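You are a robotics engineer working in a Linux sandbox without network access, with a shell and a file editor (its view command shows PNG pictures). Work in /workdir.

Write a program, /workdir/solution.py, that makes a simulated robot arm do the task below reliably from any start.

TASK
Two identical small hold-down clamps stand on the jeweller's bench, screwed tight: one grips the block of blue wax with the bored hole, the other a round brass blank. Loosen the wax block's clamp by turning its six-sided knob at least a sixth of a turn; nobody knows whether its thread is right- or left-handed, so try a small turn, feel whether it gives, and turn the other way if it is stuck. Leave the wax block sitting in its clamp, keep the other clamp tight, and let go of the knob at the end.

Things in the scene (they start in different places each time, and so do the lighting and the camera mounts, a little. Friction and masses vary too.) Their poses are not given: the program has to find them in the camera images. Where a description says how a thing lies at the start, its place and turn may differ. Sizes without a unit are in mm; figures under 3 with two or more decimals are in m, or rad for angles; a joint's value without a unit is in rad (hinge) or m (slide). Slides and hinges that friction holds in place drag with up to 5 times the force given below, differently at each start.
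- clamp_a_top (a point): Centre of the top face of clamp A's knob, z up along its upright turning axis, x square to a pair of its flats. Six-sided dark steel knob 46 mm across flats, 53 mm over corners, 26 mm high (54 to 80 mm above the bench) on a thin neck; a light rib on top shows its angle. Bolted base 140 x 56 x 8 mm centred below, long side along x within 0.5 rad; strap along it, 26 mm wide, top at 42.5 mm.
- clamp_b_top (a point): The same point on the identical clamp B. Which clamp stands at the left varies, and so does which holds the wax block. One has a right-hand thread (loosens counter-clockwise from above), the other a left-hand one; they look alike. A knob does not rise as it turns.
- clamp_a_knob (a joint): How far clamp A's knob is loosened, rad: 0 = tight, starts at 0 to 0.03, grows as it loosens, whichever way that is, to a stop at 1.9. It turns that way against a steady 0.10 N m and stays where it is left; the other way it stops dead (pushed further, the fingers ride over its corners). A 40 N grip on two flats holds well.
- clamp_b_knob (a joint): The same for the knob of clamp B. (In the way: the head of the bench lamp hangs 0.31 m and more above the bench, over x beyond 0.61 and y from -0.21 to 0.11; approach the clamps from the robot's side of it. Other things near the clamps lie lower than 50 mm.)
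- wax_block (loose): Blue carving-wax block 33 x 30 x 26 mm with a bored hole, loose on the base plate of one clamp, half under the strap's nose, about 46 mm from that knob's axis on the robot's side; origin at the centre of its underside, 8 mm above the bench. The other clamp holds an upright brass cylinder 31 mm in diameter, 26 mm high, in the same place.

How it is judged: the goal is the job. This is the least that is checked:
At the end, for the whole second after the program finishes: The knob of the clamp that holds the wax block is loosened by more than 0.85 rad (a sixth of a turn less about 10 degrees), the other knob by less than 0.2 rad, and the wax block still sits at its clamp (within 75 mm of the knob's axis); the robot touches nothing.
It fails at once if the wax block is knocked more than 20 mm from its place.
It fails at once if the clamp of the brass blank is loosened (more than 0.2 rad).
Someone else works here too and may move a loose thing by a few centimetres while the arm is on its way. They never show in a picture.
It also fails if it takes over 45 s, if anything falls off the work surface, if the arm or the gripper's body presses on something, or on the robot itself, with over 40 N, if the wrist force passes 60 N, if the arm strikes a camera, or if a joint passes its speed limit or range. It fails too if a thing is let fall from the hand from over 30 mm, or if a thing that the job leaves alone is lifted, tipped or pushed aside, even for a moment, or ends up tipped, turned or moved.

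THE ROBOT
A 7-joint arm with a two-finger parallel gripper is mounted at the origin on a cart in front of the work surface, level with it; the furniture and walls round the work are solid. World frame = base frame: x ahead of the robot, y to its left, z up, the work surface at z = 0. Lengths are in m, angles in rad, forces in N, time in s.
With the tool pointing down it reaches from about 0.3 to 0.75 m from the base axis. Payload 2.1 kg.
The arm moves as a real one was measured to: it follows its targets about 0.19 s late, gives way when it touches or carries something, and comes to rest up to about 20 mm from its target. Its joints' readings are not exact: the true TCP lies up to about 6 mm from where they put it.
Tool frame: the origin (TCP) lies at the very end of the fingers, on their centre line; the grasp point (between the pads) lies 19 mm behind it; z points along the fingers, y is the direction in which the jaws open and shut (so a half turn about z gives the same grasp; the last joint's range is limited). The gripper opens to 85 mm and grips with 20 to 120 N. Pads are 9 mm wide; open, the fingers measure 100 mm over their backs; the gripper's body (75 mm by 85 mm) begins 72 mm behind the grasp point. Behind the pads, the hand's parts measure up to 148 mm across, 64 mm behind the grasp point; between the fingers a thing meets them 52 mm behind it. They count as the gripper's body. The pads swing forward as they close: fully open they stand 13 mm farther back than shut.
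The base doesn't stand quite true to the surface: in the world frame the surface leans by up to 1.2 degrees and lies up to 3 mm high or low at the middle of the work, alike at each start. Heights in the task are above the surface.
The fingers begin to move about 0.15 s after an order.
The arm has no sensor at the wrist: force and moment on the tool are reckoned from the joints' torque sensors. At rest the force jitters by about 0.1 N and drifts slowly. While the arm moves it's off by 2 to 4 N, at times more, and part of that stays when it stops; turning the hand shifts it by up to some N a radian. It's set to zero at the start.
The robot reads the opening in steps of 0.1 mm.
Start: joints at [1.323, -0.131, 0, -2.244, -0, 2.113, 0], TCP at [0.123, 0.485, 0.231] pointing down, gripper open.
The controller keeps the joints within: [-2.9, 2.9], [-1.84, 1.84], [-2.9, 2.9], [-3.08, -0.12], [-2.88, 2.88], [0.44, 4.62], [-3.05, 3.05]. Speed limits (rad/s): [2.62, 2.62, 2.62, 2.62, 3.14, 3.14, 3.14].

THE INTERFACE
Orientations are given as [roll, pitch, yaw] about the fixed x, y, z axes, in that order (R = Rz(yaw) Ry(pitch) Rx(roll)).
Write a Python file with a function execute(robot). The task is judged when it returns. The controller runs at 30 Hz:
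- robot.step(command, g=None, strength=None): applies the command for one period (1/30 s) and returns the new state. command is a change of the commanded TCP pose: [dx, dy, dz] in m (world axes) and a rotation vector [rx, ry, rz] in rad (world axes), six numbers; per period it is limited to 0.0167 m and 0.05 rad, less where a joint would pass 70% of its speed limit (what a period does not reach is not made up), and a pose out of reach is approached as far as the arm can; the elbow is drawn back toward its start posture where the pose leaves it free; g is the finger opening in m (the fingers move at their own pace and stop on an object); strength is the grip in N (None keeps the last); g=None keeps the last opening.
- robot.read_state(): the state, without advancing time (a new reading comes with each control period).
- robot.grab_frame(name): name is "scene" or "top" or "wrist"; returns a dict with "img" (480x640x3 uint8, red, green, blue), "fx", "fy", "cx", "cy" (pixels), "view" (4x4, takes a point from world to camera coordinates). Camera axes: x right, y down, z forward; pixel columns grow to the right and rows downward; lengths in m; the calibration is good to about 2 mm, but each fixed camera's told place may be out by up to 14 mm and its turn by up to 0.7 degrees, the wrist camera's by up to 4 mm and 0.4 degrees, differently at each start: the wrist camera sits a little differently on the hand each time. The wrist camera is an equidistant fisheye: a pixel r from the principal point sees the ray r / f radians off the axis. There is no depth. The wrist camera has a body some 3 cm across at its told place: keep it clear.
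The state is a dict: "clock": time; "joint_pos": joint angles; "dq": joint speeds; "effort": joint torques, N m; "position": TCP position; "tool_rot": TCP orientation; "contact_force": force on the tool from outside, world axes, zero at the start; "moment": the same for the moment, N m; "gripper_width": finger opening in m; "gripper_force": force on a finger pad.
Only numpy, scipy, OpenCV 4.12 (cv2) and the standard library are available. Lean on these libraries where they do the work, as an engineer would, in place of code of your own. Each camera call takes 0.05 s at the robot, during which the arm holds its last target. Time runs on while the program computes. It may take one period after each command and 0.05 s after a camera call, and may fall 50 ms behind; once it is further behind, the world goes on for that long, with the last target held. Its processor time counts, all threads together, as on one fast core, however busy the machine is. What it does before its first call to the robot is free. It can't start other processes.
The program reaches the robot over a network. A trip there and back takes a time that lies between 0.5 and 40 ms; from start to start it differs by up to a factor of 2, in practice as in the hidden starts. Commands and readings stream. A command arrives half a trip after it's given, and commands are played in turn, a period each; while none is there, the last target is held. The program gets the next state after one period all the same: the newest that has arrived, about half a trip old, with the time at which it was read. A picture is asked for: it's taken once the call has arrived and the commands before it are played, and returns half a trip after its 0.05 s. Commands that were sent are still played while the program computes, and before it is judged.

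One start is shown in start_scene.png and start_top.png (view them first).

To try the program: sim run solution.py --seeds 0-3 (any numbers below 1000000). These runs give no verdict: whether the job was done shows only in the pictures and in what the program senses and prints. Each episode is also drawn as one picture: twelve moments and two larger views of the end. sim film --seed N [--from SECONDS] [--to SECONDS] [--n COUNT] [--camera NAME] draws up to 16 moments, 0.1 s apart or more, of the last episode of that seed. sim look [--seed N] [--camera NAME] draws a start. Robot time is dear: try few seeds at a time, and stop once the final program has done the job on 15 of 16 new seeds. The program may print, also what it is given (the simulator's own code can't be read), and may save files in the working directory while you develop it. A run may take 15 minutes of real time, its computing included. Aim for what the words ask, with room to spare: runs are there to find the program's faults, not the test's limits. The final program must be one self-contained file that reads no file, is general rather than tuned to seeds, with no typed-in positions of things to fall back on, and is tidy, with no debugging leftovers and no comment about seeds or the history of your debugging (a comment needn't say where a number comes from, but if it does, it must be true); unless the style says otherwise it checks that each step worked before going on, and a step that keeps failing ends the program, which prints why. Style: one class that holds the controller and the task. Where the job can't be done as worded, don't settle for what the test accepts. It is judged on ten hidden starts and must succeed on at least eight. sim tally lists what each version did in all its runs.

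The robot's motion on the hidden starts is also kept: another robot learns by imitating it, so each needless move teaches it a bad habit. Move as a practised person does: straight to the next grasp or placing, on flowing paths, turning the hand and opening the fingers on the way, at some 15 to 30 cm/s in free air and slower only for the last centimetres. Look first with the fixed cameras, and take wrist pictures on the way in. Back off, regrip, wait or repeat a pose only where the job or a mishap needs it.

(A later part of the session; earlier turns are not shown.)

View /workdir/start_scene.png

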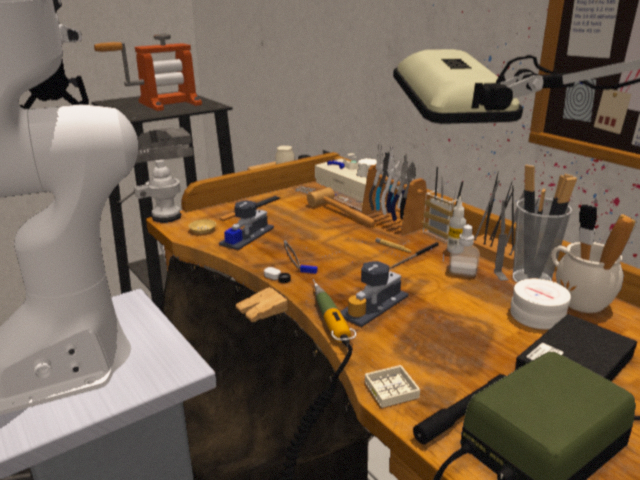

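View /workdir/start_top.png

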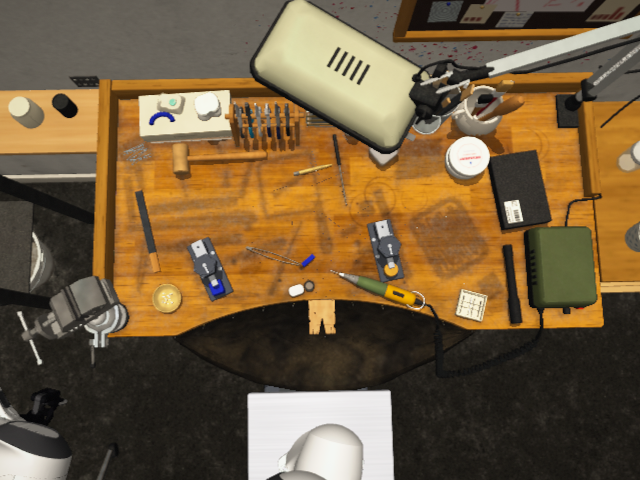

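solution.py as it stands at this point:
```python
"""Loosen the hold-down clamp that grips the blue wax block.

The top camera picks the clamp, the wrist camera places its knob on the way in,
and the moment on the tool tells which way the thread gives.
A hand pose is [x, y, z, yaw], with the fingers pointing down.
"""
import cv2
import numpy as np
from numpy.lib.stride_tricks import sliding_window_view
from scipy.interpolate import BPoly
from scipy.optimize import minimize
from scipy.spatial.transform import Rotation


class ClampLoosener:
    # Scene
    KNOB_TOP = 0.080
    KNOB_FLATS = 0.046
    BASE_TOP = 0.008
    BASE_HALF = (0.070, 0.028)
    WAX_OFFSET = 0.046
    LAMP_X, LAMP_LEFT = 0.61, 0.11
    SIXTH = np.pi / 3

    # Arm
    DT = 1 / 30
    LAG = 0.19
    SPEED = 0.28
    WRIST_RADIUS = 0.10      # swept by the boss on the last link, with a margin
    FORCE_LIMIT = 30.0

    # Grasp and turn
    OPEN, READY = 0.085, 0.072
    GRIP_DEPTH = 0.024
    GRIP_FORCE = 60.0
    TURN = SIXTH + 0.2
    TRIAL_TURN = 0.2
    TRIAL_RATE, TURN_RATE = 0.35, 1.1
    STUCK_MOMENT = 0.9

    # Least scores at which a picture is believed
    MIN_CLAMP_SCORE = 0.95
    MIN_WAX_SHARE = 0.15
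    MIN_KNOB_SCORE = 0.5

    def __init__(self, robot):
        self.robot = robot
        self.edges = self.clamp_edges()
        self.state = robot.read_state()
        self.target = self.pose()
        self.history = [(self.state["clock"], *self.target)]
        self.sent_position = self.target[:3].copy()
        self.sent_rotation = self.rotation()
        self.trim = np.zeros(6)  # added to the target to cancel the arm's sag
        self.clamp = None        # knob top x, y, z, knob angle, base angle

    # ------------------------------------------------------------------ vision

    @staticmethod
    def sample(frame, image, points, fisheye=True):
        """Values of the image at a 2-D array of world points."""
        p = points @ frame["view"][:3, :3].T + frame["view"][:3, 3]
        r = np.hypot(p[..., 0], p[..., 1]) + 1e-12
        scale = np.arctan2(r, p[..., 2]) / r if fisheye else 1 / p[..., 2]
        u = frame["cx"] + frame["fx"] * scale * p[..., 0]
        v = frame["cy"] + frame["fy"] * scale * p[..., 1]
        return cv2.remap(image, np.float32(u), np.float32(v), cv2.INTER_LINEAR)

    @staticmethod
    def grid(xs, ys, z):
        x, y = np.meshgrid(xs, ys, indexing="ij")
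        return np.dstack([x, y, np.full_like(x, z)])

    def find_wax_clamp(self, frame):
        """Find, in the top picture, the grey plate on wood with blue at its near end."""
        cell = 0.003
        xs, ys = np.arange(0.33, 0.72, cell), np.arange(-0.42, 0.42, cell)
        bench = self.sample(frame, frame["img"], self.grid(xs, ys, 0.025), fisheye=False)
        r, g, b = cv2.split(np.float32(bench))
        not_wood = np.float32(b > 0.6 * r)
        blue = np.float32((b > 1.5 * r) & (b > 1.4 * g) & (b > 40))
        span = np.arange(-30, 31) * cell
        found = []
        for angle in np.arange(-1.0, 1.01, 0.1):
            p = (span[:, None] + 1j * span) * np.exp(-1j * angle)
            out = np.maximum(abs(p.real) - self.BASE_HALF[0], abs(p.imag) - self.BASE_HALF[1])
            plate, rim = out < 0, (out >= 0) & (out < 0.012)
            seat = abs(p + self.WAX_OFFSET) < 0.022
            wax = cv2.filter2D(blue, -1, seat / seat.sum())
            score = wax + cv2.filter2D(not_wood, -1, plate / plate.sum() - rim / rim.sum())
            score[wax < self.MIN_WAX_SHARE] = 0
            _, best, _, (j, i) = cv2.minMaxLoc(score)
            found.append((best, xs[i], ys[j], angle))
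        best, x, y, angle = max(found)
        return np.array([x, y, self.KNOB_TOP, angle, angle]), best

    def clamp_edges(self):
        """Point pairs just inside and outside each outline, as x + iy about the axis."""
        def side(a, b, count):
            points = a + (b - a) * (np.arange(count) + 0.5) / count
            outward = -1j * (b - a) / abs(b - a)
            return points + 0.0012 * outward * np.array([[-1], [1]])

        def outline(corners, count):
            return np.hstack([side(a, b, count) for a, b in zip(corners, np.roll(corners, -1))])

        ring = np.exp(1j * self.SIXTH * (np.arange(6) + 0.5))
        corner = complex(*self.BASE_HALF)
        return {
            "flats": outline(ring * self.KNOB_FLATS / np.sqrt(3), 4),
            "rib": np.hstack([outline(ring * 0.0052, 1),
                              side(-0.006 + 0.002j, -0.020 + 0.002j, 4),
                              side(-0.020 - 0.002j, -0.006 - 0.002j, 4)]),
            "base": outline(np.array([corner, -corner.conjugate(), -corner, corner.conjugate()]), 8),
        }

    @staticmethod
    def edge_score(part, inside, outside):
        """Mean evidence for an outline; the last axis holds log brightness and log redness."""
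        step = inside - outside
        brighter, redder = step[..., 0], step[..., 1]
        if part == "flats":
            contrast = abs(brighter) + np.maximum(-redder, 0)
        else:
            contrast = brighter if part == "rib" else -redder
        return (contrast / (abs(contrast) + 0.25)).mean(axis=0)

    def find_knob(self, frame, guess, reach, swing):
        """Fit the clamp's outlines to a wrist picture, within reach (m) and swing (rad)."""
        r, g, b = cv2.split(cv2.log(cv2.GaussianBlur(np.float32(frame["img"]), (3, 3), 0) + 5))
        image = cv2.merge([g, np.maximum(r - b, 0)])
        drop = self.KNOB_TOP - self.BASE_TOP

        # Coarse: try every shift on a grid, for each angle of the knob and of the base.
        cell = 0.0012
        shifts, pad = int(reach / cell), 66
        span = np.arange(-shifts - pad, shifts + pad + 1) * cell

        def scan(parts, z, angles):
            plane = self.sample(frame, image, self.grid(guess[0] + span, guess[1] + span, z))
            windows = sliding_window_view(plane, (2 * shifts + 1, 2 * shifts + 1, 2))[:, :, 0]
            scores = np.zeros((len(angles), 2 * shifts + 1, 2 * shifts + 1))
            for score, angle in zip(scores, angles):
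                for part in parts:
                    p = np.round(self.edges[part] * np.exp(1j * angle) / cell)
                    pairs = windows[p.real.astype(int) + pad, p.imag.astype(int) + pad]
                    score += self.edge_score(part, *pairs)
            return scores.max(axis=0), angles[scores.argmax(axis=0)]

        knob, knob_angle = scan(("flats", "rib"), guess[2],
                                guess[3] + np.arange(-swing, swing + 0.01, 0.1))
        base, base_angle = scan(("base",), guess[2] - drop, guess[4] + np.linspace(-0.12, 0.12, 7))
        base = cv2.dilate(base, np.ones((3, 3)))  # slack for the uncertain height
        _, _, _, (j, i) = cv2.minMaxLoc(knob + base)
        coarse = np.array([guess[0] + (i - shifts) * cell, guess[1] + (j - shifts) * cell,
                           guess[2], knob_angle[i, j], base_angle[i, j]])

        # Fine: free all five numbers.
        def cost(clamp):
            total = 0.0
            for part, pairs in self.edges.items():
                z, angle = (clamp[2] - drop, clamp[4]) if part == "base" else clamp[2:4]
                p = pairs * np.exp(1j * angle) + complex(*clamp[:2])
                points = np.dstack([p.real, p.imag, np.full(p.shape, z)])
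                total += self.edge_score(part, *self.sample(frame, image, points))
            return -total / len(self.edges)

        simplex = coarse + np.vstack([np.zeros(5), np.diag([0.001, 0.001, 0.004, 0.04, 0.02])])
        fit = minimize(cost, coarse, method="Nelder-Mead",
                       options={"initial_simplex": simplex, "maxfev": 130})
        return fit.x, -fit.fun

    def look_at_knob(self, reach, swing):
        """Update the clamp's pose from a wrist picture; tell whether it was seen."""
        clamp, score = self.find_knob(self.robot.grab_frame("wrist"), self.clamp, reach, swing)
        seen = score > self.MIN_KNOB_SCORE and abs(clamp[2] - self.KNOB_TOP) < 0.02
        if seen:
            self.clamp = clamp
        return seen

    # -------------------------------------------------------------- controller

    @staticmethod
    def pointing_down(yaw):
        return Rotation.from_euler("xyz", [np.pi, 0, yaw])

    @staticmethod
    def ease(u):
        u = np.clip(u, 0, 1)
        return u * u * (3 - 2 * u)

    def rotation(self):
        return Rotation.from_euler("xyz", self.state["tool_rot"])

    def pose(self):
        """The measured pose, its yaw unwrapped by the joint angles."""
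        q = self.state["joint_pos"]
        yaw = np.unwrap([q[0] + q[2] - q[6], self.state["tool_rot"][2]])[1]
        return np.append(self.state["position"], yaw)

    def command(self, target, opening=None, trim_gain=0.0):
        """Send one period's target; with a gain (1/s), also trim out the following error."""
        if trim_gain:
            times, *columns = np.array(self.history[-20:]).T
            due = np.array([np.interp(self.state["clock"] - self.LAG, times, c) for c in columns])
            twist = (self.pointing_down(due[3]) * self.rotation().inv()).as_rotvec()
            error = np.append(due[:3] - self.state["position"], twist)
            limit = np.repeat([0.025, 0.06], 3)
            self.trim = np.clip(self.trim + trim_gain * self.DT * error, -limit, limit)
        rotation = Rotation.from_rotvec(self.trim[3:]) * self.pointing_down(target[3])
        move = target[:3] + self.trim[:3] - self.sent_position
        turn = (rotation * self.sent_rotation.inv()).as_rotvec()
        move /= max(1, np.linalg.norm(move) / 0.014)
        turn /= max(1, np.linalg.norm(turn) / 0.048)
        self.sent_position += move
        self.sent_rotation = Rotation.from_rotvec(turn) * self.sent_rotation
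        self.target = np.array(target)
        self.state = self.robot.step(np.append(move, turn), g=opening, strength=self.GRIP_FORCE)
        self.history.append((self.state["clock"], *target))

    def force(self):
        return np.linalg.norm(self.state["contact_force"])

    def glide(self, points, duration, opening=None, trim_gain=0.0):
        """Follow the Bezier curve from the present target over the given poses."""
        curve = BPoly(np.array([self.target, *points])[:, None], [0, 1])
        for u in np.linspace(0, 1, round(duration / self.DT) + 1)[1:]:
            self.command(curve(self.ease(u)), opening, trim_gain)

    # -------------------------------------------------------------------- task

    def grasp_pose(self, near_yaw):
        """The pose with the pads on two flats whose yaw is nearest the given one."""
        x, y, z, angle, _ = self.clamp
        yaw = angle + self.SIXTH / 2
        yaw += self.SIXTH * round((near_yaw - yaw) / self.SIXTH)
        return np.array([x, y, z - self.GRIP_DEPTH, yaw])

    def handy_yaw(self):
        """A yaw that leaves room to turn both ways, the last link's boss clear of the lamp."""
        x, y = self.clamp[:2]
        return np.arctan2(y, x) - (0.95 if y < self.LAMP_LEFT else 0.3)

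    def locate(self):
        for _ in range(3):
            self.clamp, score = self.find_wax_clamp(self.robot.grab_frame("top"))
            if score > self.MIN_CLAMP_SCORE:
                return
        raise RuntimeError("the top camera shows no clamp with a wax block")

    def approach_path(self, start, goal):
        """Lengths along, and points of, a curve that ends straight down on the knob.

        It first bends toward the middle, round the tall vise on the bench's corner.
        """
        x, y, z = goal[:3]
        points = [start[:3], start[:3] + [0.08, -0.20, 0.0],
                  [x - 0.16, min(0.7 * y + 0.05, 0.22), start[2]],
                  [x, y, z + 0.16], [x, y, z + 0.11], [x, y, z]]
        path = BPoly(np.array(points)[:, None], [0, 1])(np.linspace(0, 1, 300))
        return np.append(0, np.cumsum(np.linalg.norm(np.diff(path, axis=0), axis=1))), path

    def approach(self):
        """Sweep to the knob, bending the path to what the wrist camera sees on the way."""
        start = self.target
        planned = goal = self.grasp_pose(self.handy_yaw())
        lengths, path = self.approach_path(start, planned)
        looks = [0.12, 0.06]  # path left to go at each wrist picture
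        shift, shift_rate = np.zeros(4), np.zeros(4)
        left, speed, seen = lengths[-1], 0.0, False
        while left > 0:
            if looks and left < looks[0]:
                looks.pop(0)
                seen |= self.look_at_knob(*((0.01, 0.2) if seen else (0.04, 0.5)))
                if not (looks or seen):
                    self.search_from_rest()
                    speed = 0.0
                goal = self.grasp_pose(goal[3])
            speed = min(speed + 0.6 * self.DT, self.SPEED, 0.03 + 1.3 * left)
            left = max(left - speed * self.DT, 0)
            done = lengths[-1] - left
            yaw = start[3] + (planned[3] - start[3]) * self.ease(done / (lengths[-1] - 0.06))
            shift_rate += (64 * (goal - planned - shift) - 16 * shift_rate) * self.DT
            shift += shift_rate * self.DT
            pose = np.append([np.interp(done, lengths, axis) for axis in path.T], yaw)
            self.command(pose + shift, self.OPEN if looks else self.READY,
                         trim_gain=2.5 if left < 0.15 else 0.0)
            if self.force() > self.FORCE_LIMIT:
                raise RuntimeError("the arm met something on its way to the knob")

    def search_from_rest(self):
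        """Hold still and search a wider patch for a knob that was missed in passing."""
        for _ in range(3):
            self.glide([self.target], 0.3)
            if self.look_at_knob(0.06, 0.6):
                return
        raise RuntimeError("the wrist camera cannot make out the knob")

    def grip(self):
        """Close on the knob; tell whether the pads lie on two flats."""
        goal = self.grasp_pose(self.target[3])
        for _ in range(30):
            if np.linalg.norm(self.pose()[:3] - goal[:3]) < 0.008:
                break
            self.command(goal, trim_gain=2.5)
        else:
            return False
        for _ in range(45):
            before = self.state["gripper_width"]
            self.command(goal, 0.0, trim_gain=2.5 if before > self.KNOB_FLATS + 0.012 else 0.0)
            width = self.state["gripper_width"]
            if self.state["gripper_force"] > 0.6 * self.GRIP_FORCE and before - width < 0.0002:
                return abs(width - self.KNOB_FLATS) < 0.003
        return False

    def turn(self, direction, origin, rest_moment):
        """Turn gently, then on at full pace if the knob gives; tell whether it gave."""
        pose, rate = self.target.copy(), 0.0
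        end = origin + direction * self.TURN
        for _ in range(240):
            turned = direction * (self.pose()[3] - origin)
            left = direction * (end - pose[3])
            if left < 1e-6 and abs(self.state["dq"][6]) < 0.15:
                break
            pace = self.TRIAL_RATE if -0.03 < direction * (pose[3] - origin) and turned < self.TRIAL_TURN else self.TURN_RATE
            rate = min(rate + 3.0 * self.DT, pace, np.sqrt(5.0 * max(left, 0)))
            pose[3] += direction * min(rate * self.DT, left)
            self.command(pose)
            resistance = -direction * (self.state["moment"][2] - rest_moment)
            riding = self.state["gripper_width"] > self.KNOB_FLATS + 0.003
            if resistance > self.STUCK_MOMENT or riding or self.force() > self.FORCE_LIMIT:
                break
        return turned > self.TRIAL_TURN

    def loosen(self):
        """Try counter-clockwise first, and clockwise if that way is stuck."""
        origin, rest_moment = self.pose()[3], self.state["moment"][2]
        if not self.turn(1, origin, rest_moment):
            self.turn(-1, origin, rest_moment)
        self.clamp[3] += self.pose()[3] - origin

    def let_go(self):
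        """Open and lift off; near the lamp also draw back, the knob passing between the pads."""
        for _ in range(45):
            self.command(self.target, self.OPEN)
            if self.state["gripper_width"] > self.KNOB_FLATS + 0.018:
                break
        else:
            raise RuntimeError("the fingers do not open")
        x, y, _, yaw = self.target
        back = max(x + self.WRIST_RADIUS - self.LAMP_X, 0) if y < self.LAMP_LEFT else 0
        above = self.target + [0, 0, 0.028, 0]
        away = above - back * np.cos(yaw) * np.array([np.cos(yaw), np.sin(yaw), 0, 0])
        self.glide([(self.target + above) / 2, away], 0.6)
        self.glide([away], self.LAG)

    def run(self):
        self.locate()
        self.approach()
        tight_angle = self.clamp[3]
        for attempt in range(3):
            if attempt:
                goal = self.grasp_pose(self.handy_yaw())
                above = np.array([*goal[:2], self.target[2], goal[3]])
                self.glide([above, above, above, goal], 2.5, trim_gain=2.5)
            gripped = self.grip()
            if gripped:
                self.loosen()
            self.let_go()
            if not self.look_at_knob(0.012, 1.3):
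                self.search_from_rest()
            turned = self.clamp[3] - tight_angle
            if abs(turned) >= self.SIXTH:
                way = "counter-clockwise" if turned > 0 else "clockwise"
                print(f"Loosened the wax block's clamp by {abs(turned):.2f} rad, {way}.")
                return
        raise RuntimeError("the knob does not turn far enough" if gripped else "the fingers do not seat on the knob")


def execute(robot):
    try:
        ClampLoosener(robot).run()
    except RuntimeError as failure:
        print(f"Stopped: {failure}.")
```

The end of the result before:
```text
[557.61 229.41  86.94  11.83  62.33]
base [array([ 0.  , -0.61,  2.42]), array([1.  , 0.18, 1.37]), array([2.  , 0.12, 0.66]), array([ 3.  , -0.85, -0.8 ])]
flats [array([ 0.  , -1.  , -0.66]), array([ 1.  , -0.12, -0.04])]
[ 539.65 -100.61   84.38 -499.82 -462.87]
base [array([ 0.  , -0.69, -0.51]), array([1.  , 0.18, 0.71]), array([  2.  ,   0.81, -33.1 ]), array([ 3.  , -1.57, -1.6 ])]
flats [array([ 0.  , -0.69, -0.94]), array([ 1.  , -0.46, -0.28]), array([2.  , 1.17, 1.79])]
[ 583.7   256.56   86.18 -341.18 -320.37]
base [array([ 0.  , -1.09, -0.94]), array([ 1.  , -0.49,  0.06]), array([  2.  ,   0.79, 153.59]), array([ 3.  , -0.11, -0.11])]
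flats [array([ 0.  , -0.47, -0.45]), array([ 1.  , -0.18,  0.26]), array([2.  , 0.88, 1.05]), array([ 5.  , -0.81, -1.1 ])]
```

```bash
cd /workdir; sed -i 's/MIN_KNOB_SCORE = 0.5/MIN_KNOB_SCORE = 0.42/; s/GRIP_DEPTH = 0.024/GRIP_DEPTH = 0.026/; s/\[0.08, -0.20, 0.0\]/[0.06, -0.22, 0.0]/; s/0.05, 0.22), start/0.05, 0.20), start/' solution.py; cat solution.py dbg_tail.py > dbg.py; sim run dbg.py --seeds 1-2
cat > show.py <<'E'
import pickle,sys,numpy as np
np.set_printoptions(linewidth=220,suppress=True)
d=pickle.load(open(sys.argv[1],'rb'))
for i,(ph,t,p,tr,s) in enumerate(d['log']):
    if i%(8 if ph=='app' else 2)==0: print('%-6s %.2f'%(ph,s['clock']),t.round(3),((p-t)*1e3).round(),'F',s['contact_force'].round(),'M',s['moment'].round(2),'e7 %.2f w %.1f gf %.0f'%(s['effort'][6],s['gripper_width']*1e3,s['gripper_force']))
E
for f in d/r_*; do python3 show.py $f; done
```

```text
seed 1: ran (9.67 s)
  peaks (forces smoothed over 0.04 s; joint_speed as a share of its limit): {'wrist_N': 12.54, 'joint_speed': 0.34}
  printed:
    top [ 0.537  0.246  0.08  -0.    -0.   ] 1.43
    knob t=2.17 [0.5572 0.2293 0.0891 0.023  0.0689] 0.53 cpu 0.036
    knob t=2.64 [ 0.5573  0.2286  0.0867 -0.0055  0.0598] 0.54 cpu 0.024
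    grip t=4.12 True 0.043802 [-2.3  3.3 -0.6  5.6] [-5.9 -0.4  0.5]
    turn t=4.59 1 False yaw 0.028 maxM 1.08 maxW 0.0438 maxF 8.3 q7 -0.24
    turn t=7.16 -1 True yaw -1.183 maxM 0.59 maxW 0.0438 maxF 11.1 q7 0.97
    knob t=8.29 [ 0.5542  0.227   0.0859 -1.1818  0.0567] 0.56 cpu 0.019
    Loosened the wax block's clamp by 1.18 rad, clockwise.
    d/r_0.537_0.246.pkl
seed 2: ran (10.35 s)
  peaks (forces smoothed over 0.04 s; joint_speed as a share of its limit): {'wrist_N': 12.02, 'joint_speed': 0.34}
  printed:
    top [ 0.543 -0.096  0.08  -0.5   -0.5  ] 1.5
    knob t=2.87 [ 0.5401 -0.1056  0.0841 -0.5296 -0.4823] 0.55 cpu 0.032
    knob t=3.38 [ 0.5389 -0.1056  0.0826 -0.5093 -0.4791] 0.62 cpu 0.030
    grip t=4.83 True 0.044044 [-0.6  0.9 -1.   2.2] [-3.9 -1.3  5.1]
    turn t=5.26 1 False yaw 0.037 maxM 1.08 maxW 0.0440 maxF 9.6 q7 0.73
    turn t=7.83 -1 True yaw -1.184 maxM 0.34 maxW 0.0440 maxF 14.8 q7 1.95
    knob t=8.96 [ 0.5346 -0.1051  0.0857 -1.6632 -0.466 ] 0.65 cpu 0.020
    Loosened the wax block's clamp by 1.15 rad, clockwise.
    d/r_0.543_-0.096.pkl
seed 1 drawn, picture: /workdir/pics/film_7_1.png
seed 2 drawn, picture: /workdir/pics/film_7_2.png
2 run
app    0.10 [0.123 0.484 0.23  1.323] [-0.  1.  0.  0.] F [ 0. -0.  0.] M [-0.   -0.   -0.01] e7 0.02 w 85.4 gf 0
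app    0.37 [0.132 0.456 0.23  1.317] [-9. 27. -1.  5.] F [-0.  1.  0.] M [0.08 0.01 0.02] e7 -0.12 w 84.9 gf 0
app    0.63 [0.161 0.395 0.23  1.26 ] [-27.  62.  -6.  32.] F [-1.  2. -0.] M [0.16 0.06 0.04] e7 -0.55 w 84.9 gf 0
app    0.90 [0.208 0.337 0.229 1.148] [-35.  60.  -3.  69.] F [-1.  2.  0.] M [0.1  0.02 0.16] e7 -0.40 w 84.9 gf 0
app    1.17 [0.267 0.291 0.227 1.003] [-44.  44.   0.  94.] F [-1.  1.  0.] M [0.04 0.02 0.08] e7 -0.49 w 84.9 gf 0
app    1.43 [0.334 0.26  0.222 0.847] [-57.  26.   3. 105.] F [-2.  1.  0.] M [0.04 0.01 0.16] e7 -0.41 w 84.9 gf 0
app    1.70 [0.406 0.244 0.212 0.701] [-70.  10.  11.  99.] F [-3. -1. -0.] M [-0.04  0.09  0.09] e7 -0.46 w 84.9 gf 0
app    1.97 [0.476 0.239 0.19  0.59 ] [-68.  -3.  23.  75.] F [-4.  0.  1.] M [0.01 0.05 0.14] e7 -0.45 w 84.9 gf 0
app    2.31 [0.522 0.24  0.158 0.542] [-32.  -3.  21.   5.] F [-3.  0.  0.] M [0.05 0.01 0.1 ] e7 -0.41 w 84.9 gf 0
app    2.58 [0.548 0.232 0.128 0.542] [-18.   4.  19. -12.] F [-4.  1.  0.] M [0.1  0.09 0.15] e7 -0.41 w 84.9 gf 0
app    2.92 [0.555 0.23  0.102 0.53 ] [ 5. -0. 10.  3.] F [-4.  0.  0.] M [0.05 0.06 0.11] e7 -0.43 w 82.5 gf 0
app    3.19 [0.557 0.229 0.082 0.521] [ 7.  3. 13.  7.] F [-4.  0.  1.] M [0.06 0.03 0.09] e7 -0.41 w 72.0 gf 0
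app    3.46 [0.557 0.229 0.069 0.519] [ 7.  3. 10.  6.] F [-4.  0.  2.] M [ 0.07 -0.04  0.11] e7 -0.33 w 72.0 gf 0
grip   3.73 [0.557 0.229 0.061 0.518] [2. 1. 5. 4.] F [-3.  1. -0.] M [0.05 0.06 0.14] e7 -0.22 w 72.0 gf 0
grip   3.79 [0.557 0.229 0.061 0.518] [1. 1. 2. 3.] F [-3.  1. -0.] M [0.04 0.1  0.16] e7 -0.18 w 72.0 gf 0
grip   3.86 [0.557 0.229 0.061 0.518] [-0.  1.  0.  3.] F [-3.  1. -0.] M [0.06 0.09 0.16] e7 -0.16 w 72.0 gf 0
grip   3.92 [0.557 0.229 0.061 0.518] [-1.  1. -1.  3.] F [-3.  1. -0.] M [0.06 0.06 0.16] e7 -0.12 w 64.9 gf 0
grip   3.99 [0.557 0.229 0.061 0.518] [-1.  1. -2.  2.] F [-3.  1. -0.] M [0.06 0.08 0.15] e7 -0.09 w 54.8 gf 0
grip   4.06 [0.557 0.229 0.061 0.518] [-2.  4. -1.  3.] F [ -8. -11.  15.] M [-4.65  0.99  0.2 ] e7 0.09 w 45.1 gf 27
grip   4.12 [0.557 0.229 0.061 0.518] [-2.  3. -1.  6.] F [-6. -0.  1.] M [-0.64  0.89 -0.09] e7 0.04 w 43.8 gf 65
turn1  4.19 [0.557 0.229 0.061 0.528] [-2.  3. -1. -5.] F [-7.  0.  5.] M [-0.32  1.1  -0.02] e7 0.03 w 43.8 gf 66
turn1  4.26 [0.557 0.229 0.061 0.55 ] [ -2.   3.  -1. -27.] F [-7.  0.  4.] M [-0.38  1.03  0.06] e7 -0.05 w 43.8 gf 66
turn1  4.33 [0.557 0.229 0.061 0.573] [ -2.   3.  -1. -51.] F [-7.  0.  4.] M [-0.49  0.96  0.12] e7 -0.42 w 43.8 gf 66
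turn1  4.39 [0.557 0.229 0.061 0.596] [ -2.   3.  -1. -72.] F [-6.  0.  4.] M [-0.53  0.88 -0.16] e7 -0.73 w 43.8 gf 66
turn1  4.46 [0.557 0.229 0.061 0.62 ] [ -2.   3.  -1. -86.] F [-6.  0.  4.] M [-0.5   0.7  -0.18] e7 -0.76 w 43.8 gf 66
turn1  4.53 [0.557 0.229 0.061 0.643] [ -2.   3.  -1. -98.] F [-5.  1.  3.] M [-0.53  0.66 -0.73] e7 -1.25 w 43.8 gf 65
turn1  4.59 [0.557 0.229 0.061 0.666] [  -2.    3.   -1. -115.] F [-5.  1.  3.] M [-0.53  0.67 -1.17] e7 -1.69 w 43.8 gf 65
turn-1 4.66 [0.557 0.229 0.061 0.656] [ -2.   3.  -1. -98.] F [-5.  1.  3.] M [-0.58  0.62 -1.57] e7 -2.12 w 43.8 gf 64
turn-1 4.72 [0.557 0.229 0.061 0.633] [ -2.   3.  -1. -70.] F [-5.  1.  3.] M [-0.62  0.59 -1.9 ] e7 -2.39 w 43.8 gf 64
turn-1 4.79 [0.557 0.229 0.061 0.596] [ -2.   3.  -1. -33.] F [-5.  2.  3.] M [-0.67  0.56 -1.86] e7 -2.05 w 43.8 gf 64
turn-1 4.86 [0.557 0.229 0.061 0.546] [-2.  3. -1. 16.] F [-6.  2.  4.] M [-0.52  0.59 -1.8 ] e7 -1.32 w 43.8 gf 64
turn-1 4.92 [0.557 0.229 0.061 0.523] [-2.  3. -1. 35.] F [-6.  2.  3.] M [-0.6   0.51 -1.23] e7 -0.70 w 43.8 gf 65
turn-1 4.99 [0.557 0.229 0.061 0.5  ] [-2.  3. -1. 48.] F [-6.  1.  3.] M [-0.66  0.46 -0.58] e7 -0.12 w 43.8 gf 65
turn-1 5.06 [0.557 0.229 0.061 0.476] [-2.  3. -1. 64.] F [-6.  1.  3.] M [-0.63  0.43 -0.09] e7 0.40 w 43.8 gf 66
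turn-1 5.12 [0.557 0.229 0.061 0.453] [-2.  3. -1. 81.] F [-6.  1.  3.] M [-0.56  0.39  0.33] e7 0.82 w 43.8 gf 66
turn-1 5.19 [0.557 0.229 0.061 0.43 ] [-2.  3. -1. 96.] F [-6.  1.  4.] M [-0.55  0.38  0.45] e7 1.03 w 43.8 gf 66
turn-1 5.26 [0.557 0.229 0.061 0.406] [ -2.   3.  -1. 106.] F [-6.  2.  3.] M [-0.57  0.38  0.48] e7 1.02 w 43.8 gf 66
turn-1 5.33 [0.557 0.229 0.061 0.383] [ -2.   3.  -1. 111.] F [-6.  1.  4.] M [-0.57  0.35  0.49] e7 1.00 w 43.8 gf 66
turn-1 5.39 [0.557 0.229 0.061 0.36 ] [ -2.   3.  -1. 114.] F [-6.  1.  4.] M [-0.6   0.32  0.45] e7 0.96 w 43.8 gf 66
turn-1 5.46 [0.557 0.229 0.061 0.336] [ -2.   3.  -1. 115.] F [-6.  1.  4.] M [-0.66  0.31  0.42] e7 0.93 w 43.8 gf 66
turn-1 5.53 [0.557 0.229 0.061 0.313] [ -2.   3.  -1. 116.] F [-6.  1.  4.] M [-0.69  0.28  0.42] e7 0.94 w 43.8 gf 66
turn-1 5.59 [0.557 0.229 0.061 0.29 ] [ -2.   3.  -1. 117.] F [-6.  1.  4.] M [-0.73  0.27  0.43] e7 0.93 w 43.8 gf 66
turn-1 5.66 [0.557 0.229 0.061 0.266] [ -2.   3.  -1. 117.] F [-7.  0.  4.] M [-0.78  0.28  0.42] e7 0.91 w 43.8 gf 66
turn-1 5.72 [0.557 0.229 0.061 0.243] [ -2.   3.  -1. 118.] F [-7.  0.  4.] M [-0.82  0.25  0.41] e7 0.89 w 43.8 gf 66
turn-1 5.79 [0.557 0.229 0.061 0.22 ] [ -2.   3.  -1. 118.] F [-7. -0.  4.] M [-0.88  0.22  0.37] e7 0.87 w 43.8 gf 66
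turn-1 5.86 [0.557 0.229 0.061 0.196] [ -2.   3.  -1. 118.] F [-7. -1.  4.] M [-0.93  0.25  0.34] e7 0.85 w 43.8 gf 66
turn-1 5.92 [0.557 0.229 0.061 0.163] [ -2.   3.  -1. 128.] F [-7. -0.  4.] M [-0.95  0.24  0.38] e7 0.89 w 43.8 gf 66
turn-1 5.99 [0.557 0.229 0.061 0.116] [ -2.   3.  -1. 151.] F [-8. -1.  5.] M [-1.    0.27  0.37] e7 0.87 w 43.8 gf 66
turn-1 6.06 [0.557 0.229 0.061 0.056] [ -2.   3.  -1. 184.] F [-7. -1.  5.] M [-0.93  0.31  0.36] e7 0.90 w 43.8 gf 66
turn-1 6.12 [ 0.557  0.229  0.061 -0.015] [ -2.   3.  -1. 220.] F [-8.  0.  4.] M [-0.85  0.45  0.35] e7 0.91 w 43.8 gf 66
turn-1 6.19 [ 0.557  0.229  0.061 -0.089] [ -2.   3.  -1. 248.] F [-9.  0.  4.] M [-0.73  0.62  0.35] e7 0.88 w 43.8 gf 66
turn-1 6.26 [ 0.557  0.229  0.061 -0.162] [ -2.   2.  -1. 265.] F [-10.   1.   5.] M [-0.56  0.82  0.34] e7 0.84 w 43.8 gf 66
turn-1 6.33 [ 0.557  0.229  0.061 -0.235] [ -2.   2.  -1. 276.] F [-10.   2.   3.] M [-0.47  0.89  0.34] e7 0.81 w 43.8 gf 66
turn-1 6.39 [ 0.557  0.229  0.061 -0.309] [ -2.   2.  -1. 282.] F [-10.   2.   2.] M [-0.21  0.53  0.26] e7 0.75 w 43.8 gf 66
turn-1 6.46 [ 0.557  0.229  0.061 -0.382] [ -2.   2.  -1. 286.] F [-8.  3. -1.] M [0.16 0.17 0.26] e7 0.73 w 43.8 gf 66
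turn-1 6.53 [ 0.557  0.229  0.061 -0.455] [ -2.   2.  -1. 289.] F [-7.  2. -0.] M [0.17 0.23 0.23] e7 0.67 w 43.8 gf 66
turn-1 6.59 [ 0.557  0.229  0.061 -0.528] [ -2.   2.  -1. 289.] F [-7.  3. -0.] M [0.27 0.21 0.25] e7 0.70 w 43.8 gf 66
turn-1 6.66 [ 0.557  0.229  0.061 -0.591] [ -2.   2.  -1. 279.] F [-8.  3. -0.] M [0.31 0.18 0.25] e7 0.71 w 43.8 gf 66
turn-1 6.72 [ 0.557  0.229  0.061 -0.642] [ -2.   2.  -1. 258.] F [-8.  3.  0.] M [0.3  0.21 0.19] e7 0.65 w 43.8 gf 66
turn-1 6.79 [ 0.557  0.229  0.061 -0.682] [ -2.   2.  -1. 229.] F [-8.  3. -0.] M [0.32 0.17 0.16] e7 0.59 w 43.8 gf 66
turn-1 6.86 [ 0.557  0.229  0.061 -0.709] [ -2.   1.  -1. 196.] F [-8.  4. -0.] M [0.35 0.15 0.18] e7 0.60 w 43.8 gf 66
turn-1 6.92 [ 0.557  0.229  0.061 -0.723] [ -2.   1.  -1. 158.] F [-8.  4. -0.] M [0.38 0.13 0.17] e7 0.61 w 43.8 gf 66
turn-1 6.99 [ 0.557  0.229  0.061 -0.723] [ -2.   1.  -1. 117.] F [-8.  5.  0.] M [0.35 0.09 0.17] e7 0.60 w 43.8 gf 66
turn-1 7.06 [ 0.557  0.229  0.061 -0.723] [-2.  1. -1. 87.] F [-8.  4.  1.] M [0.26 0.23 0.14] e7 0.57 w 43.8 gf 66
turn-1 7.12 [ 0.557  0.229  0.061 -0.723] [-2.  1. -1. 69.] F [-9.  3.  2.] M [0.11 0.31 0.09] e7 0.57 w 43.8 gf 66
go     7.19 [ 0.557  0.229  0.061 -0.723] [-2.  1. -1. 59.] F [-9.  3.  2.] M [0.06 0.36 0.09] e7 0.59 w 43.8 gf 66
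go     7.26 [ 0.557  0.229  0.061 -0.723] [-2.  1. -1. 54.] F [-10.   3.   2.] M [0.03 0.41 0.09] e7 0.58 w 43.8 gf 66
go     7.33 [ 0.557  0.229  0.061 -0.723] [-2.  1. -1. 50.] F [-10.   3.   2.] M [0.   0.41 0.06] e7 0.59 w 43.8 gf 66
go     7.39 [ 0.557  0.229  0.061 -0.723] [-3.  1. -2. 45.] F [-7.  3.  0.] M [ 0.08  0.08 -0.29] e7 0.24 w 51.1 gf 0
go     7.46 [ 0.557  0.229  0.061 -0.723] [-3.  1. -3. 39.] F [-7.  4.  1.] M [ 0.09  0.1  -0.32] e7 0.19 w 61.0 gf 0
go     7.53 [ 0.557  0.229  0.061 -0.723] [-3.  1. -3. 35.] F [-7.  4.  1.] M [ 0.08  0.1  -0.32] e7 0.20 w 71.0 gf 0
go     7.59 [ 0.557  0.229  0.063 -0.723] [-3.  0. -5. 32.] F [-7.  4.  1.] M [ 0.09  0.09 -0.33] e7 0.22 w 81.1 gf 0
go     7.66 [ 0.557  0.229  0.066 -0.723] [-3.  0. -8. 30.] F [-7.  4.  1.] M [ 0.09  0.09 -0.31] e7 0.24 w 84.9 gf 0
go     7.72 [ 0.557  0.229  0.07  -0.723] [ -3.   0. -12.  29.] F [-7.  4.  1.] M [ 0.09  0.09 -0.3 ] e7 0.22 w 84.9 gf 0
go     7.79 [ 0.557  0.229  0.075 -0.723] [ -3.   0. -17.  28.] F [-7.  4.  1.] M [ 0.07  0.06 -0.3 ] e7 0.25 w 84.9 gf 0
go     7.86 [ 0.557  0.229  0.079 -0.723] [ -2.   0. -21.  26.] F [-7.  4.  0.] M [ 0.07  0.11 -0.31] e7 0.23 w 84.9 gf 0
go     7.92 [ 0.557  0.229  0.083 -0.723] [ -2.   1. -24.  25.] F [-7.  3. -0.] M [ 0.11  0.13 -0.37] e7 0.16 w 84.9 gf 0
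go     7.99 [ 0.557  0.229  0.087 -0.723] [ -1.   2. -24.  25.] F [-7.  3.  0.] M [ 0.1   0.11 -0.34] e7 0.21 w 84.9 gf 0
go     8.06 [ 0.557  0.229  0.088 -0.723] [  1.   3. -22.  24.] F [-7.  3. -0.] M [ 0.12  0.14 -0.37] e7 0.19 w 84.9 gf 0
go     8.12 [ 0.557  0.229  0.089 -0.723] [  2.   3. -18.  24.] F [-7.  3.  0.] M [ 0.12  0.13 -0.35] e7 0.17 w 84.9 gf 0
go     8.19 [ 0.557  0.229  0.089 -0.723] [  3.   4. -14.  24.] F [-7.  4.  0.] M [ 0.12  0.13 -0.32] e7 0.20 w 84.9 gf 0
go     8.26 [ 0.557  0.229  0.089 -0.723] [  4.   4. -11.  24.] F [-7.  4.  0.] M [ 0.15  0.17 -0.34] e7 0.19 w 84.9 gf 0
app    0.10 [0.123 0.484 0.23  1.323] [-0.  1. -0.  0.] F [ 0. -0. -0.] M [-0.   -0.01 -0.01] e7 0.00 w 85.4 gf 0
app    0.37 [0.131 0.456 0.23  1.313] [-8. 27. -1.  9.] F [-0.  1.  1.] M [0.03 0.01 0.02] e7 -0.10 w 84.9 gf 0
app    0.63 [0.155 0.392 0.23  1.218] [-22.  64.  -7.  68.] F [ 1.  3. -0.] M [0.05 0.1  0.15] e7 -0.28 w 84.9 gf 0
app    0.90 [0.187 0.325 0.229 1.02 ] [-22.  69.  -4. 162.] F [-1.  0. -0.] M [ 0.04 -0.03 -0.03] e7 0.51 w 84.9 gf 0
app    1.17 [0.224 0.26  0.228 0.749] [-23.  64.  -2. 236.] F [-1. -1.  1.] M [-0.   -0.11 -0.1 ] e7 0.39 w 84.9 gf 0
app    1.43 [0.264 0.197 0.227 0.43 ] [-27.  60.  -1. 279.] F [-0. -1. -1.] M [ 0.08  0.   -0.05] e7 0.41 w 84.9 gf 0
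app    1.70 [0.308 0.136 0.224 0.09 ] [-30.  56.   1. 298.] F [-3. -1. -0.] M [ 0.08 -0.13 -0.25] e7 0.22 w 84.9 gf 0
app    1.97 [ 0.354  0.078  0.22  -0.246] [-42.  50.   3. 295.] F [-2.  0.  0.] M [-0.01 -0.09 -0.15] e7 0.32 w 84.9 gf 0
app    2.23 [ 0.404  0.023  0.213 -0.551] [-51.  48.   7. 271.] F [-4.  0.  0.] M [-0.   -0.16 -0.3 ] e7 0.18 w 84.9 gf 0
app    2.50 [ 0.457 -0.029  0.2   -0.799] [-54.  43.  14. 229.] F [-4. -0. -1.] M [ 0.12 -0.23 -0.2 ] e7 0.27 w 84.9 gf 0
app    2.77 [ 0.505 -0.07   0.176 -0.955] [-51.  34.  24. 151.] F [-3.  0.  1.] M [-0.02 -0.13 -0.16] e7 0.29 w 84.9 gf 0
app    3.11 [ 0.531 -0.094  0.144 -1.027] [-20.  14.  20.  54.] F [-3. -1.  0.] M [ 0.04 -0.22 -0.08] e7 0.45 w 84.9 gf 0
app    3.38 [ 0.538 -0.103  0.114 -1.049] [-2.  3. 20.  6.] F [-2. -1.  2.] M [-0.01 -0.12 -0.06] e7 0.36 w 84.9 gf 0
app    3.73 [ 0.539 -0.105  0.09  -1.038] [  6.  -4.  11. -33.] F [-3. -1.  2.] M [ 0.05 -0.1  -0.  ] e7 -0.10 w 73.2 gf 0
app    3.99 [ 0.539 -0.106  0.073 -1.034] [  9.  -1.  13. -36.] F [-3. -1.  2.] M [ 0.02 -0.05 -0.04] e7 -0.59 w 72.0 gf 0
app    4.26 [ 0.539 -0.106  0.061 -1.033] [  4.  -0.   8. -17.] F [-2. -1.  2.] M [ 0.01  0.   -0.02] e7 -0.56 w 72.0 gf 0
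grip   4.46 [ 0.539 -0.106  0.057 -1.033] [ 0. -0.  4. -4.] F [-1.  0.  3.] M [-0.05  0.1  -0.06] e7 -0.55 w 72.0 gf 0
grip   4.53 [ 0.539 -0.106  0.057 -1.033] [-0. -0.  1. -2.] F [-1.  0.  3.] M [-0.04  0.07 -0.05] e7 -0.60 w 72.0 gf 0
grip   4.59 [ 0.539 -0.106  0.057 -1.033] [-1. -0. -0.  0.] F [-1.  0.  3.] M [-0.08  0.1  -0.08] e7 -0.59 w 69.6 gf 0
grip   4.66 [ 0.539 -0.106  0.057 -1.033] [-1.  0. -1.  1.] F [-1.  0.  3.] M [-0.06  0.08 -0.05] e7 -0.59 w 59.9 gf 0
grip   4.72 [ 0.539 -0.106  0.057 -1.033] [-1.  1. -2.  1.] F [-1. -0.  3.] M [-0.05  0.08 -0.03] e7 -0.57 w 49.9 gf 0
grip   4.79 [ 0.539 -0.106  0.057 -1.033] [-1.  1. -1.  2.] F [ 0. -0. -5.] M [-0.04 -0.6   0.11] e7 -0.50 w 44.0 gf 63
turn1  4.86 [ 0.539 -0.106  0.057 -1.03 ] [-1.  1. -1. -1.] F [-3.  1.  7.] M [0.41 0.8  0.04] e7 -0.50 w 44.0 gf 65
turn1  4.92 [ 0.539 -0.106  0.057 -1.013] [ -1.   1.  -1. -18.] F [-4.  0.  7.] M [-0.02  1.01  0.06] e7 -0.48 w 44.0 gf 65
turn1  4.99 [ 0.539 -0.106  0.057 -0.99 ] [ -1.   1.  -1. -41.] F [-4.  0.  8.] M [-0.21  1.17 -0.05] e7 -0.60 w 44.0 gf 65
turn1  5.06 [ 0.539 -0.106  0.057 -0.966] [ -1.   1.  -1. -60.] F [-4. -0.  8.] M [-0.33  1.2  -0.17] e7 -0.77 w 44.0 gf 65
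turn1  5.12 [ 0.539 -0.106  0.057 -0.943] [ -1.   1.  -1. -72.] F [-3. -0.  8.] M [-0.41  1.09 -0.17] e7 -0.74 w 44.0 gf 65
turn1  5.19 [ 0.539 -0.106  0.057 -0.92 ] [ -1.   1.  -1. -81.] F [-3.  0.  8.] M [-0.27  1.07 -0.66] e7 -1.10 w 44.0 gf 65
turn1  5.26 [ 0.539 -0.106  0.057 -0.896] [ -1.   1.  -1. -97.] F [-3. -0.  8.] M [-0.32  1.18 -1.12] e7 -1.66 w 44.0 gf 65
turn-1 5.33 [ 0.539 -0.106  0.057 -0.906] [ -1.   1.  -1. -81.] F [-4.  0.  9.] M [-0.34  1.32 -1.53] e7 -2.09 w 44.0 gf 65
turn-1 5.39 [ 0.539 -0.106  0.057 -0.93 ] [ -1.   1.  -1. -53.] F [-4.  1.  9.] M [-0.27  1.43 -1.86] e7 -2.38 w 44.0 gf 65
turn-1 5.46 [ 0.539 -0.106  0.057 -0.966] [ -1.   1.  -1. -16.] F [-4.  1.  9.] M [-0.28  1.5  -1.77] e7 -2.07 w 44.0 gf 65
turn-1 5.53 [ 0.539 -0.106  0.057 -1.016] [-1.  1. -1. 33.] F [-4.  1.  9.] M [-0.16  1.49 -1.73] e7 -1.29 w 44.0 gf 65
turn-1 5.59 [ 0.539 -0.106  0.057 -1.04 ] [-1.  1. -1. 52.] F [-4.  1.  9.] M [-0.24  1.49 -1.33] e7 -0.81 w 44.0 gf 65
turn-1 5.66 [ 0.539 -0.106  0.057 -1.063] [-1.  1. -1. 63.] F [-4.  0.  9.] M [-0.52  1.51 -0.53] e7 -0.14 w 44.0 gf 65
turn-1 5.72 [ 0.539 -0.106  0.057 -1.086] [-1.  1. -1. 79.] F [-4. -0.  9.] M [-0.66  1.53 -0.04] e7 0.41 w 44.0 gf 65
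turn-1 5.79 [ 0.539 -0.106  0.057 -1.11 ] [-1.  1. -1. 95.] F [-5. -0.  9.] M [-0.74  1.62  0.15] e7 0.68 w 44.0 gf 65
turn-1 5.86 [ 0.539 -0.106  0.057 -1.133] [ -1.   1.  -1. 106.] F [-6. -1. 10.] M [-0.69  1.86  0.16] e7 0.65 w 44.0 gf 66
turn-1 5.92 [ 0.539 -0.106  0.057 -1.156] [ -1.   1.  -1. 111.] F [-8. -0. 10.] M [-0.66  2.15  0.15] e7 0.62 w 44.0 gf 66
turn-1 5.99 [ 0.539 -0.106  0.057 -1.18 ] [ -1.   1.  -1. 114.] F [-7.  0. 10.] M [-0.65  2.07  0.14] e7 0.62 w 44.0 gf 66
turn-1 6.06 [ 0.539 -0.106  0.057 -1.203] [ -1.   1.  -1. 116.] F [-7.  0. 10.] M [-0.63  2.09  0.14] e7 0.61 w 44.0 gf 66
turn-1 6.12 [ 0.539 -0.106  0.057 -1.226] [ -1.   1.  -1. 117.] F [-7.  0. 10.] M [-0.62  2.09  0.14] e7 0.60 w 44.0 gf 66
turn-1 6.19 [ 0.539 -0.106  0.057 -1.25 ] [ -1.   1.  -1. 118.] F [-7.  0. 10.] M [-0.61  2.06  0.14] e7 0.61 w 44.0 gf 66
turn-1 6.26 [ 0.539 -0.106  0.057 -1.273] [ -1.   1.  -1. 118.] F [-7. -0.  9.] M [-0.58  2.05  0.17] e7 0.64 w 44.0 gf 66
turn-1 6.33 [ 0.539 -0.106  0.057 -1.296] [ -1.   1.  -1. 118.] F [-7. -1.  9.] M [-0.55  2.05  0.22] e7 0.67 w 44.0 gf 66
turn-1 6.39 [ 0.539 -0.106  0.057 -1.32 ] [ -1.   1.  -1. 118.] F [-7. -0.  9.] M [-0.54  2.03  0.2 ] e7 0.67 w 44.0 gf 65
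turn-1 6.46 [ 0.539 -0.106  0.057 -1.343] [ -1.   1.  -1. 118.] F [-8. -0.  9.] M [-0.54  1.99  0.19] e7 0.65 w 44.0 gf 65
turn-1 6.53 [ 0.539 -0.106  0.057 -1.37 ] [ -1.   1.  -1. 122.] F [-8. -1.  9.] M [-0.5   1.95  0.2 ] e7 0.67 w 44.0 gf 65
turn-1 6.59 [ 0.539 -0.106  0.057 -1.41 ] [ -1.   1.  -1. 138.] F [-8. -0.  9.] M [-0.5   1.95  0.2 ] e7 0.67 w 44.0 gf 65
turn-1 6.66 [ 0.539 -0.106  0.057 -1.463] [ -2.   1.  -1. 167.] F [-9. -0.  9.] M [-0.53  1.96  0.19] e7 0.71 w 44.0 gf 65
turn-1 6.72 [ 0.539 -0.106  0.057 -1.53 ] [ -2.   1.  -1. 202.] F [-8. -0.  8.] M [-0.57  1.95  0.19] e7 0.70 w 44.0 gf 65
turn-1 6.79 [ 0.539 -0.106  0.057 -1.603] [ -2.   1.  -1. 235.] F [-8. -0.  8.] M [-0.48  1.94  0.23] e7 0.74 w 44.0 gf 65
turn-1 6.86 [ 0.539 -0.106  0.057 -1.676] [ -2.   0.  -1. 258.] F [-8.  1.  9.] M [-0.35  1.94  0.21] e7 0.69 w 44.0 gf 65
turn-1 6.92 [ 0.539 -0.106  0.057 -1.75 ] [ -2.   0.  -1. 271.] F [-9.  1.  8.] M [-0.21  1.84  0.2 ] e7 0.70 w 44.0 gf 65
turn-1 6.99 [ 0.539 -0.106  0.057 -1.823] [ -3.   0.  -1. 278.] F [-9.  2.  9.] M [-0.08  1.81  0.21] e7 0.66 w 44.0 gf 65
turn-1 7.06 [ 0.539 -0.106  0.057 -1.896] [ -3.   0.  -1. 283.] F [-9.  2.  8.] M [0.01 1.7  0.25] e7 0.69 w 44.0 gf 65
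turn-1 7.12 [ 0.539 -0.106  0.057 -1.97 ] [ -3.   0.  -1. 286.] F [-10.   2.   8.] M [0.01 1.64 0.25] e7 0.67 w 44.0 gf 65
turn-1 7.19 [ 0.539 -0.106  0.057 -2.043] [ -3.   0.  -1. 288.] F [-11.   3.   9.] M [-0.02  1.6   0.23] e7 0.67 w 44.0 gf 65
turn-1 7.26 [ 0.539 -0.106  0.057 -2.112] [ -4.   0.  -1. 286.] F [-12.   3.   8.] M [-0.02  1.53  0.27] e7 0.70 w 44.0 gf 65
turn-1 7.33 [ 0.539 -0.106  0.057 -2.17 ] [ -4.   0.  -1. 272.] F [-12.   3.   8.] M [-0.02  1.5   0.27] e7 0.69 w 44.0 gf 65
turn-1 7.39 [ 0.539 -0.106  0.057 -2.216] [ -4.   0.  -1. 248.] F [-11.   4.   8.] M [-0.13  1.47  0.21] e7 0.62 w 44.0 gf 65
turn-1 7.46 [ 0.539 -0.106  0.057 -2.25 ] [ -5.   1.  -1. 217.] F [-11.   4.   8.] M [-0.15  1.45  0.24] e7 0.62 w 44.0 gf 65
turn-1 7.53 [ 0.539 -0.106  0.057 -2.272] [ -5.   1.  -1. 182.] F [-11.   4.   8.] M [-0.18  1.47  0.27] e7 0.67 w 44.0 gf 65
turn-1 7.59 [ 0.539 -0.106  0.057 -2.278] [ -5.   1.  -1. 141.] F [-12.   4.   8.] M [-0.22  1.49  0.27] e7 0.68 w 44.0 gf 65
turn-1 7.66 [ 0.539 -0.106  0.057 -2.278] [ -5.   1.  -1. 105.] F [-12.   4.   7.] M [-0.29  1.45  0.28] e7 0.69 w 44.0 gf 65
turn-1 7.72 [ 0.539 -0.106  0.057 -2.278] [-5.  1. -1. 81.] F [-11.   4.   7.] M [-0.2   1.38  0.3 ] e7 0.72 w 44.0 gf 65
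turn-1 7.79 [ 0.539 -0.106  0.057 -2.278] [-5.  1. -1. 68.] F [-11.   5.   7.] M [-0.14  1.37  0.27] e7 0.72 w 44.0 gf 65
go     7.86 [ 0.539 -0.106  0.057 -2.278] [-5.  1. -1. 60.] F [-11.   5.   7.] M [-0.1   1.34  0.29] e7 0.75 w 44.0 gf 65
go     7.92 [ 0.539 -0.106  0.057 -2.278] [-5.  1. -1. 56.] F [-11.   5.   7.] M [-0.07  1.34  0.29] e7 0.80 w 44.0 gf 65
go     7.99 [ 0.539 -0.106  0.057 -2.278] [-5.  1. -1. 53.] F [-11.   5.   7.] M [-0.12  1.38  0.28] e7 0.78 w 44.0 gf 65
go     8.06 [ 0.539 -0.106  0.057 -2.278] [-6.  1. -2. 50.] F [-2.  2.  0.] M [-0.14 -0.29  0.01] e7 0.55 w 51.2 gf 0
go     8.12 [ 0.539 -0.106  0.057 -2.278] [-6.  1. -3. 46.] F [-3.  2.  1.] M [-0.09 -0.18  0.04] e7 0.55 w 61.2 gf 0
go     8.19 [ 0.539 -0.106  0.057 -2.278] [-6.  1. -3. 43.] F [-3.  2.  1.] M [-0.09 -0.2   0.04] e7 0.57 w 71.1 gf 0
go     8.26 [ 0.539 -0.106  0.059 -2.278] [-6.  1. -5. 42.] F [-3.  2.  1.] M [-0.1  -0.2   0.04] e7 0.58 w 81.2 gf 0
go     8.32 [ 0.538 -0.106  0.062 -2.278] [-6.  2. -8. 40.] F [-3.  2.  0.] M [-0.1  -0.21  0.04] e7 0.56 w 84.9 gf 0
go     8.39 [ 0.538 -0.107  0.066 -2.278] [ -5.   3. -12.  39.] F [-3.  2.  0.] M [-0.09 -0.19  0.04] e7 0.59 w 84.9 gf 0
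go     8.46 [ 0.536 -0.109  0.071 -2.278] [ -3.   5. -17.  38.] F [-3.  2. -0.] M [-0.09 -0.2   0.05] e7 0.57 w 84.9 gf 0
go     8.53 [ 0.534 -0.112  0.075 -2.278] [  1.   7. -21.  38.] F [-3.  2. -1.] M [-0.12 -0.25  0.06] e7 0.60 w 84.9 gf 0
go     8.59 [ 0.531 -0.115  0.079 -2.278] [  4.   9. -23.  36.] F [-3.  2. -1.] M [-0.15 -0.31  0.06] e7 0.50 w 84.9 gf 0
go     8.66 [ 0.528 -0.118  0.083 -2.278] [  8.  10. -24.  32.] F [-3.  2. -1.] M [-0.15 -0.3   0.07] e7 0.37 w 84.9 gf 0
go     8.72 [ 0.527 -0.12   0.084 -2.278] [ 10.   9. -23.  28.] F [-3.  2. -2.] M [-0.18 -0.32  0.06] e7 0.20 w 84.9 gf 0
go     8.79 [ 0.527 -0.12   0.085 -2.278] [ 11.   7. -19.  22.] F [-2.  1. -1.] M [-0.17 -0.28  0.07] e7 0.07 w 84.9 gf 0
go     8.86 [ 0.527 -0.12   0.085 -2.278] [ 11.   4. -15.  17.] F [-2.  2. -1.] M [-0.19 -0.23  0.03] e7 -0.02 w 84.9 gf 0
go     8.93 [ 0.527 -0.12   0.085 -2.278] [ 10.   1. -11.  13.] F [-2.  1. -1.] M [-0.23 -0.21 -0.01] e7 -0.06 w 84.9 gf 0
```

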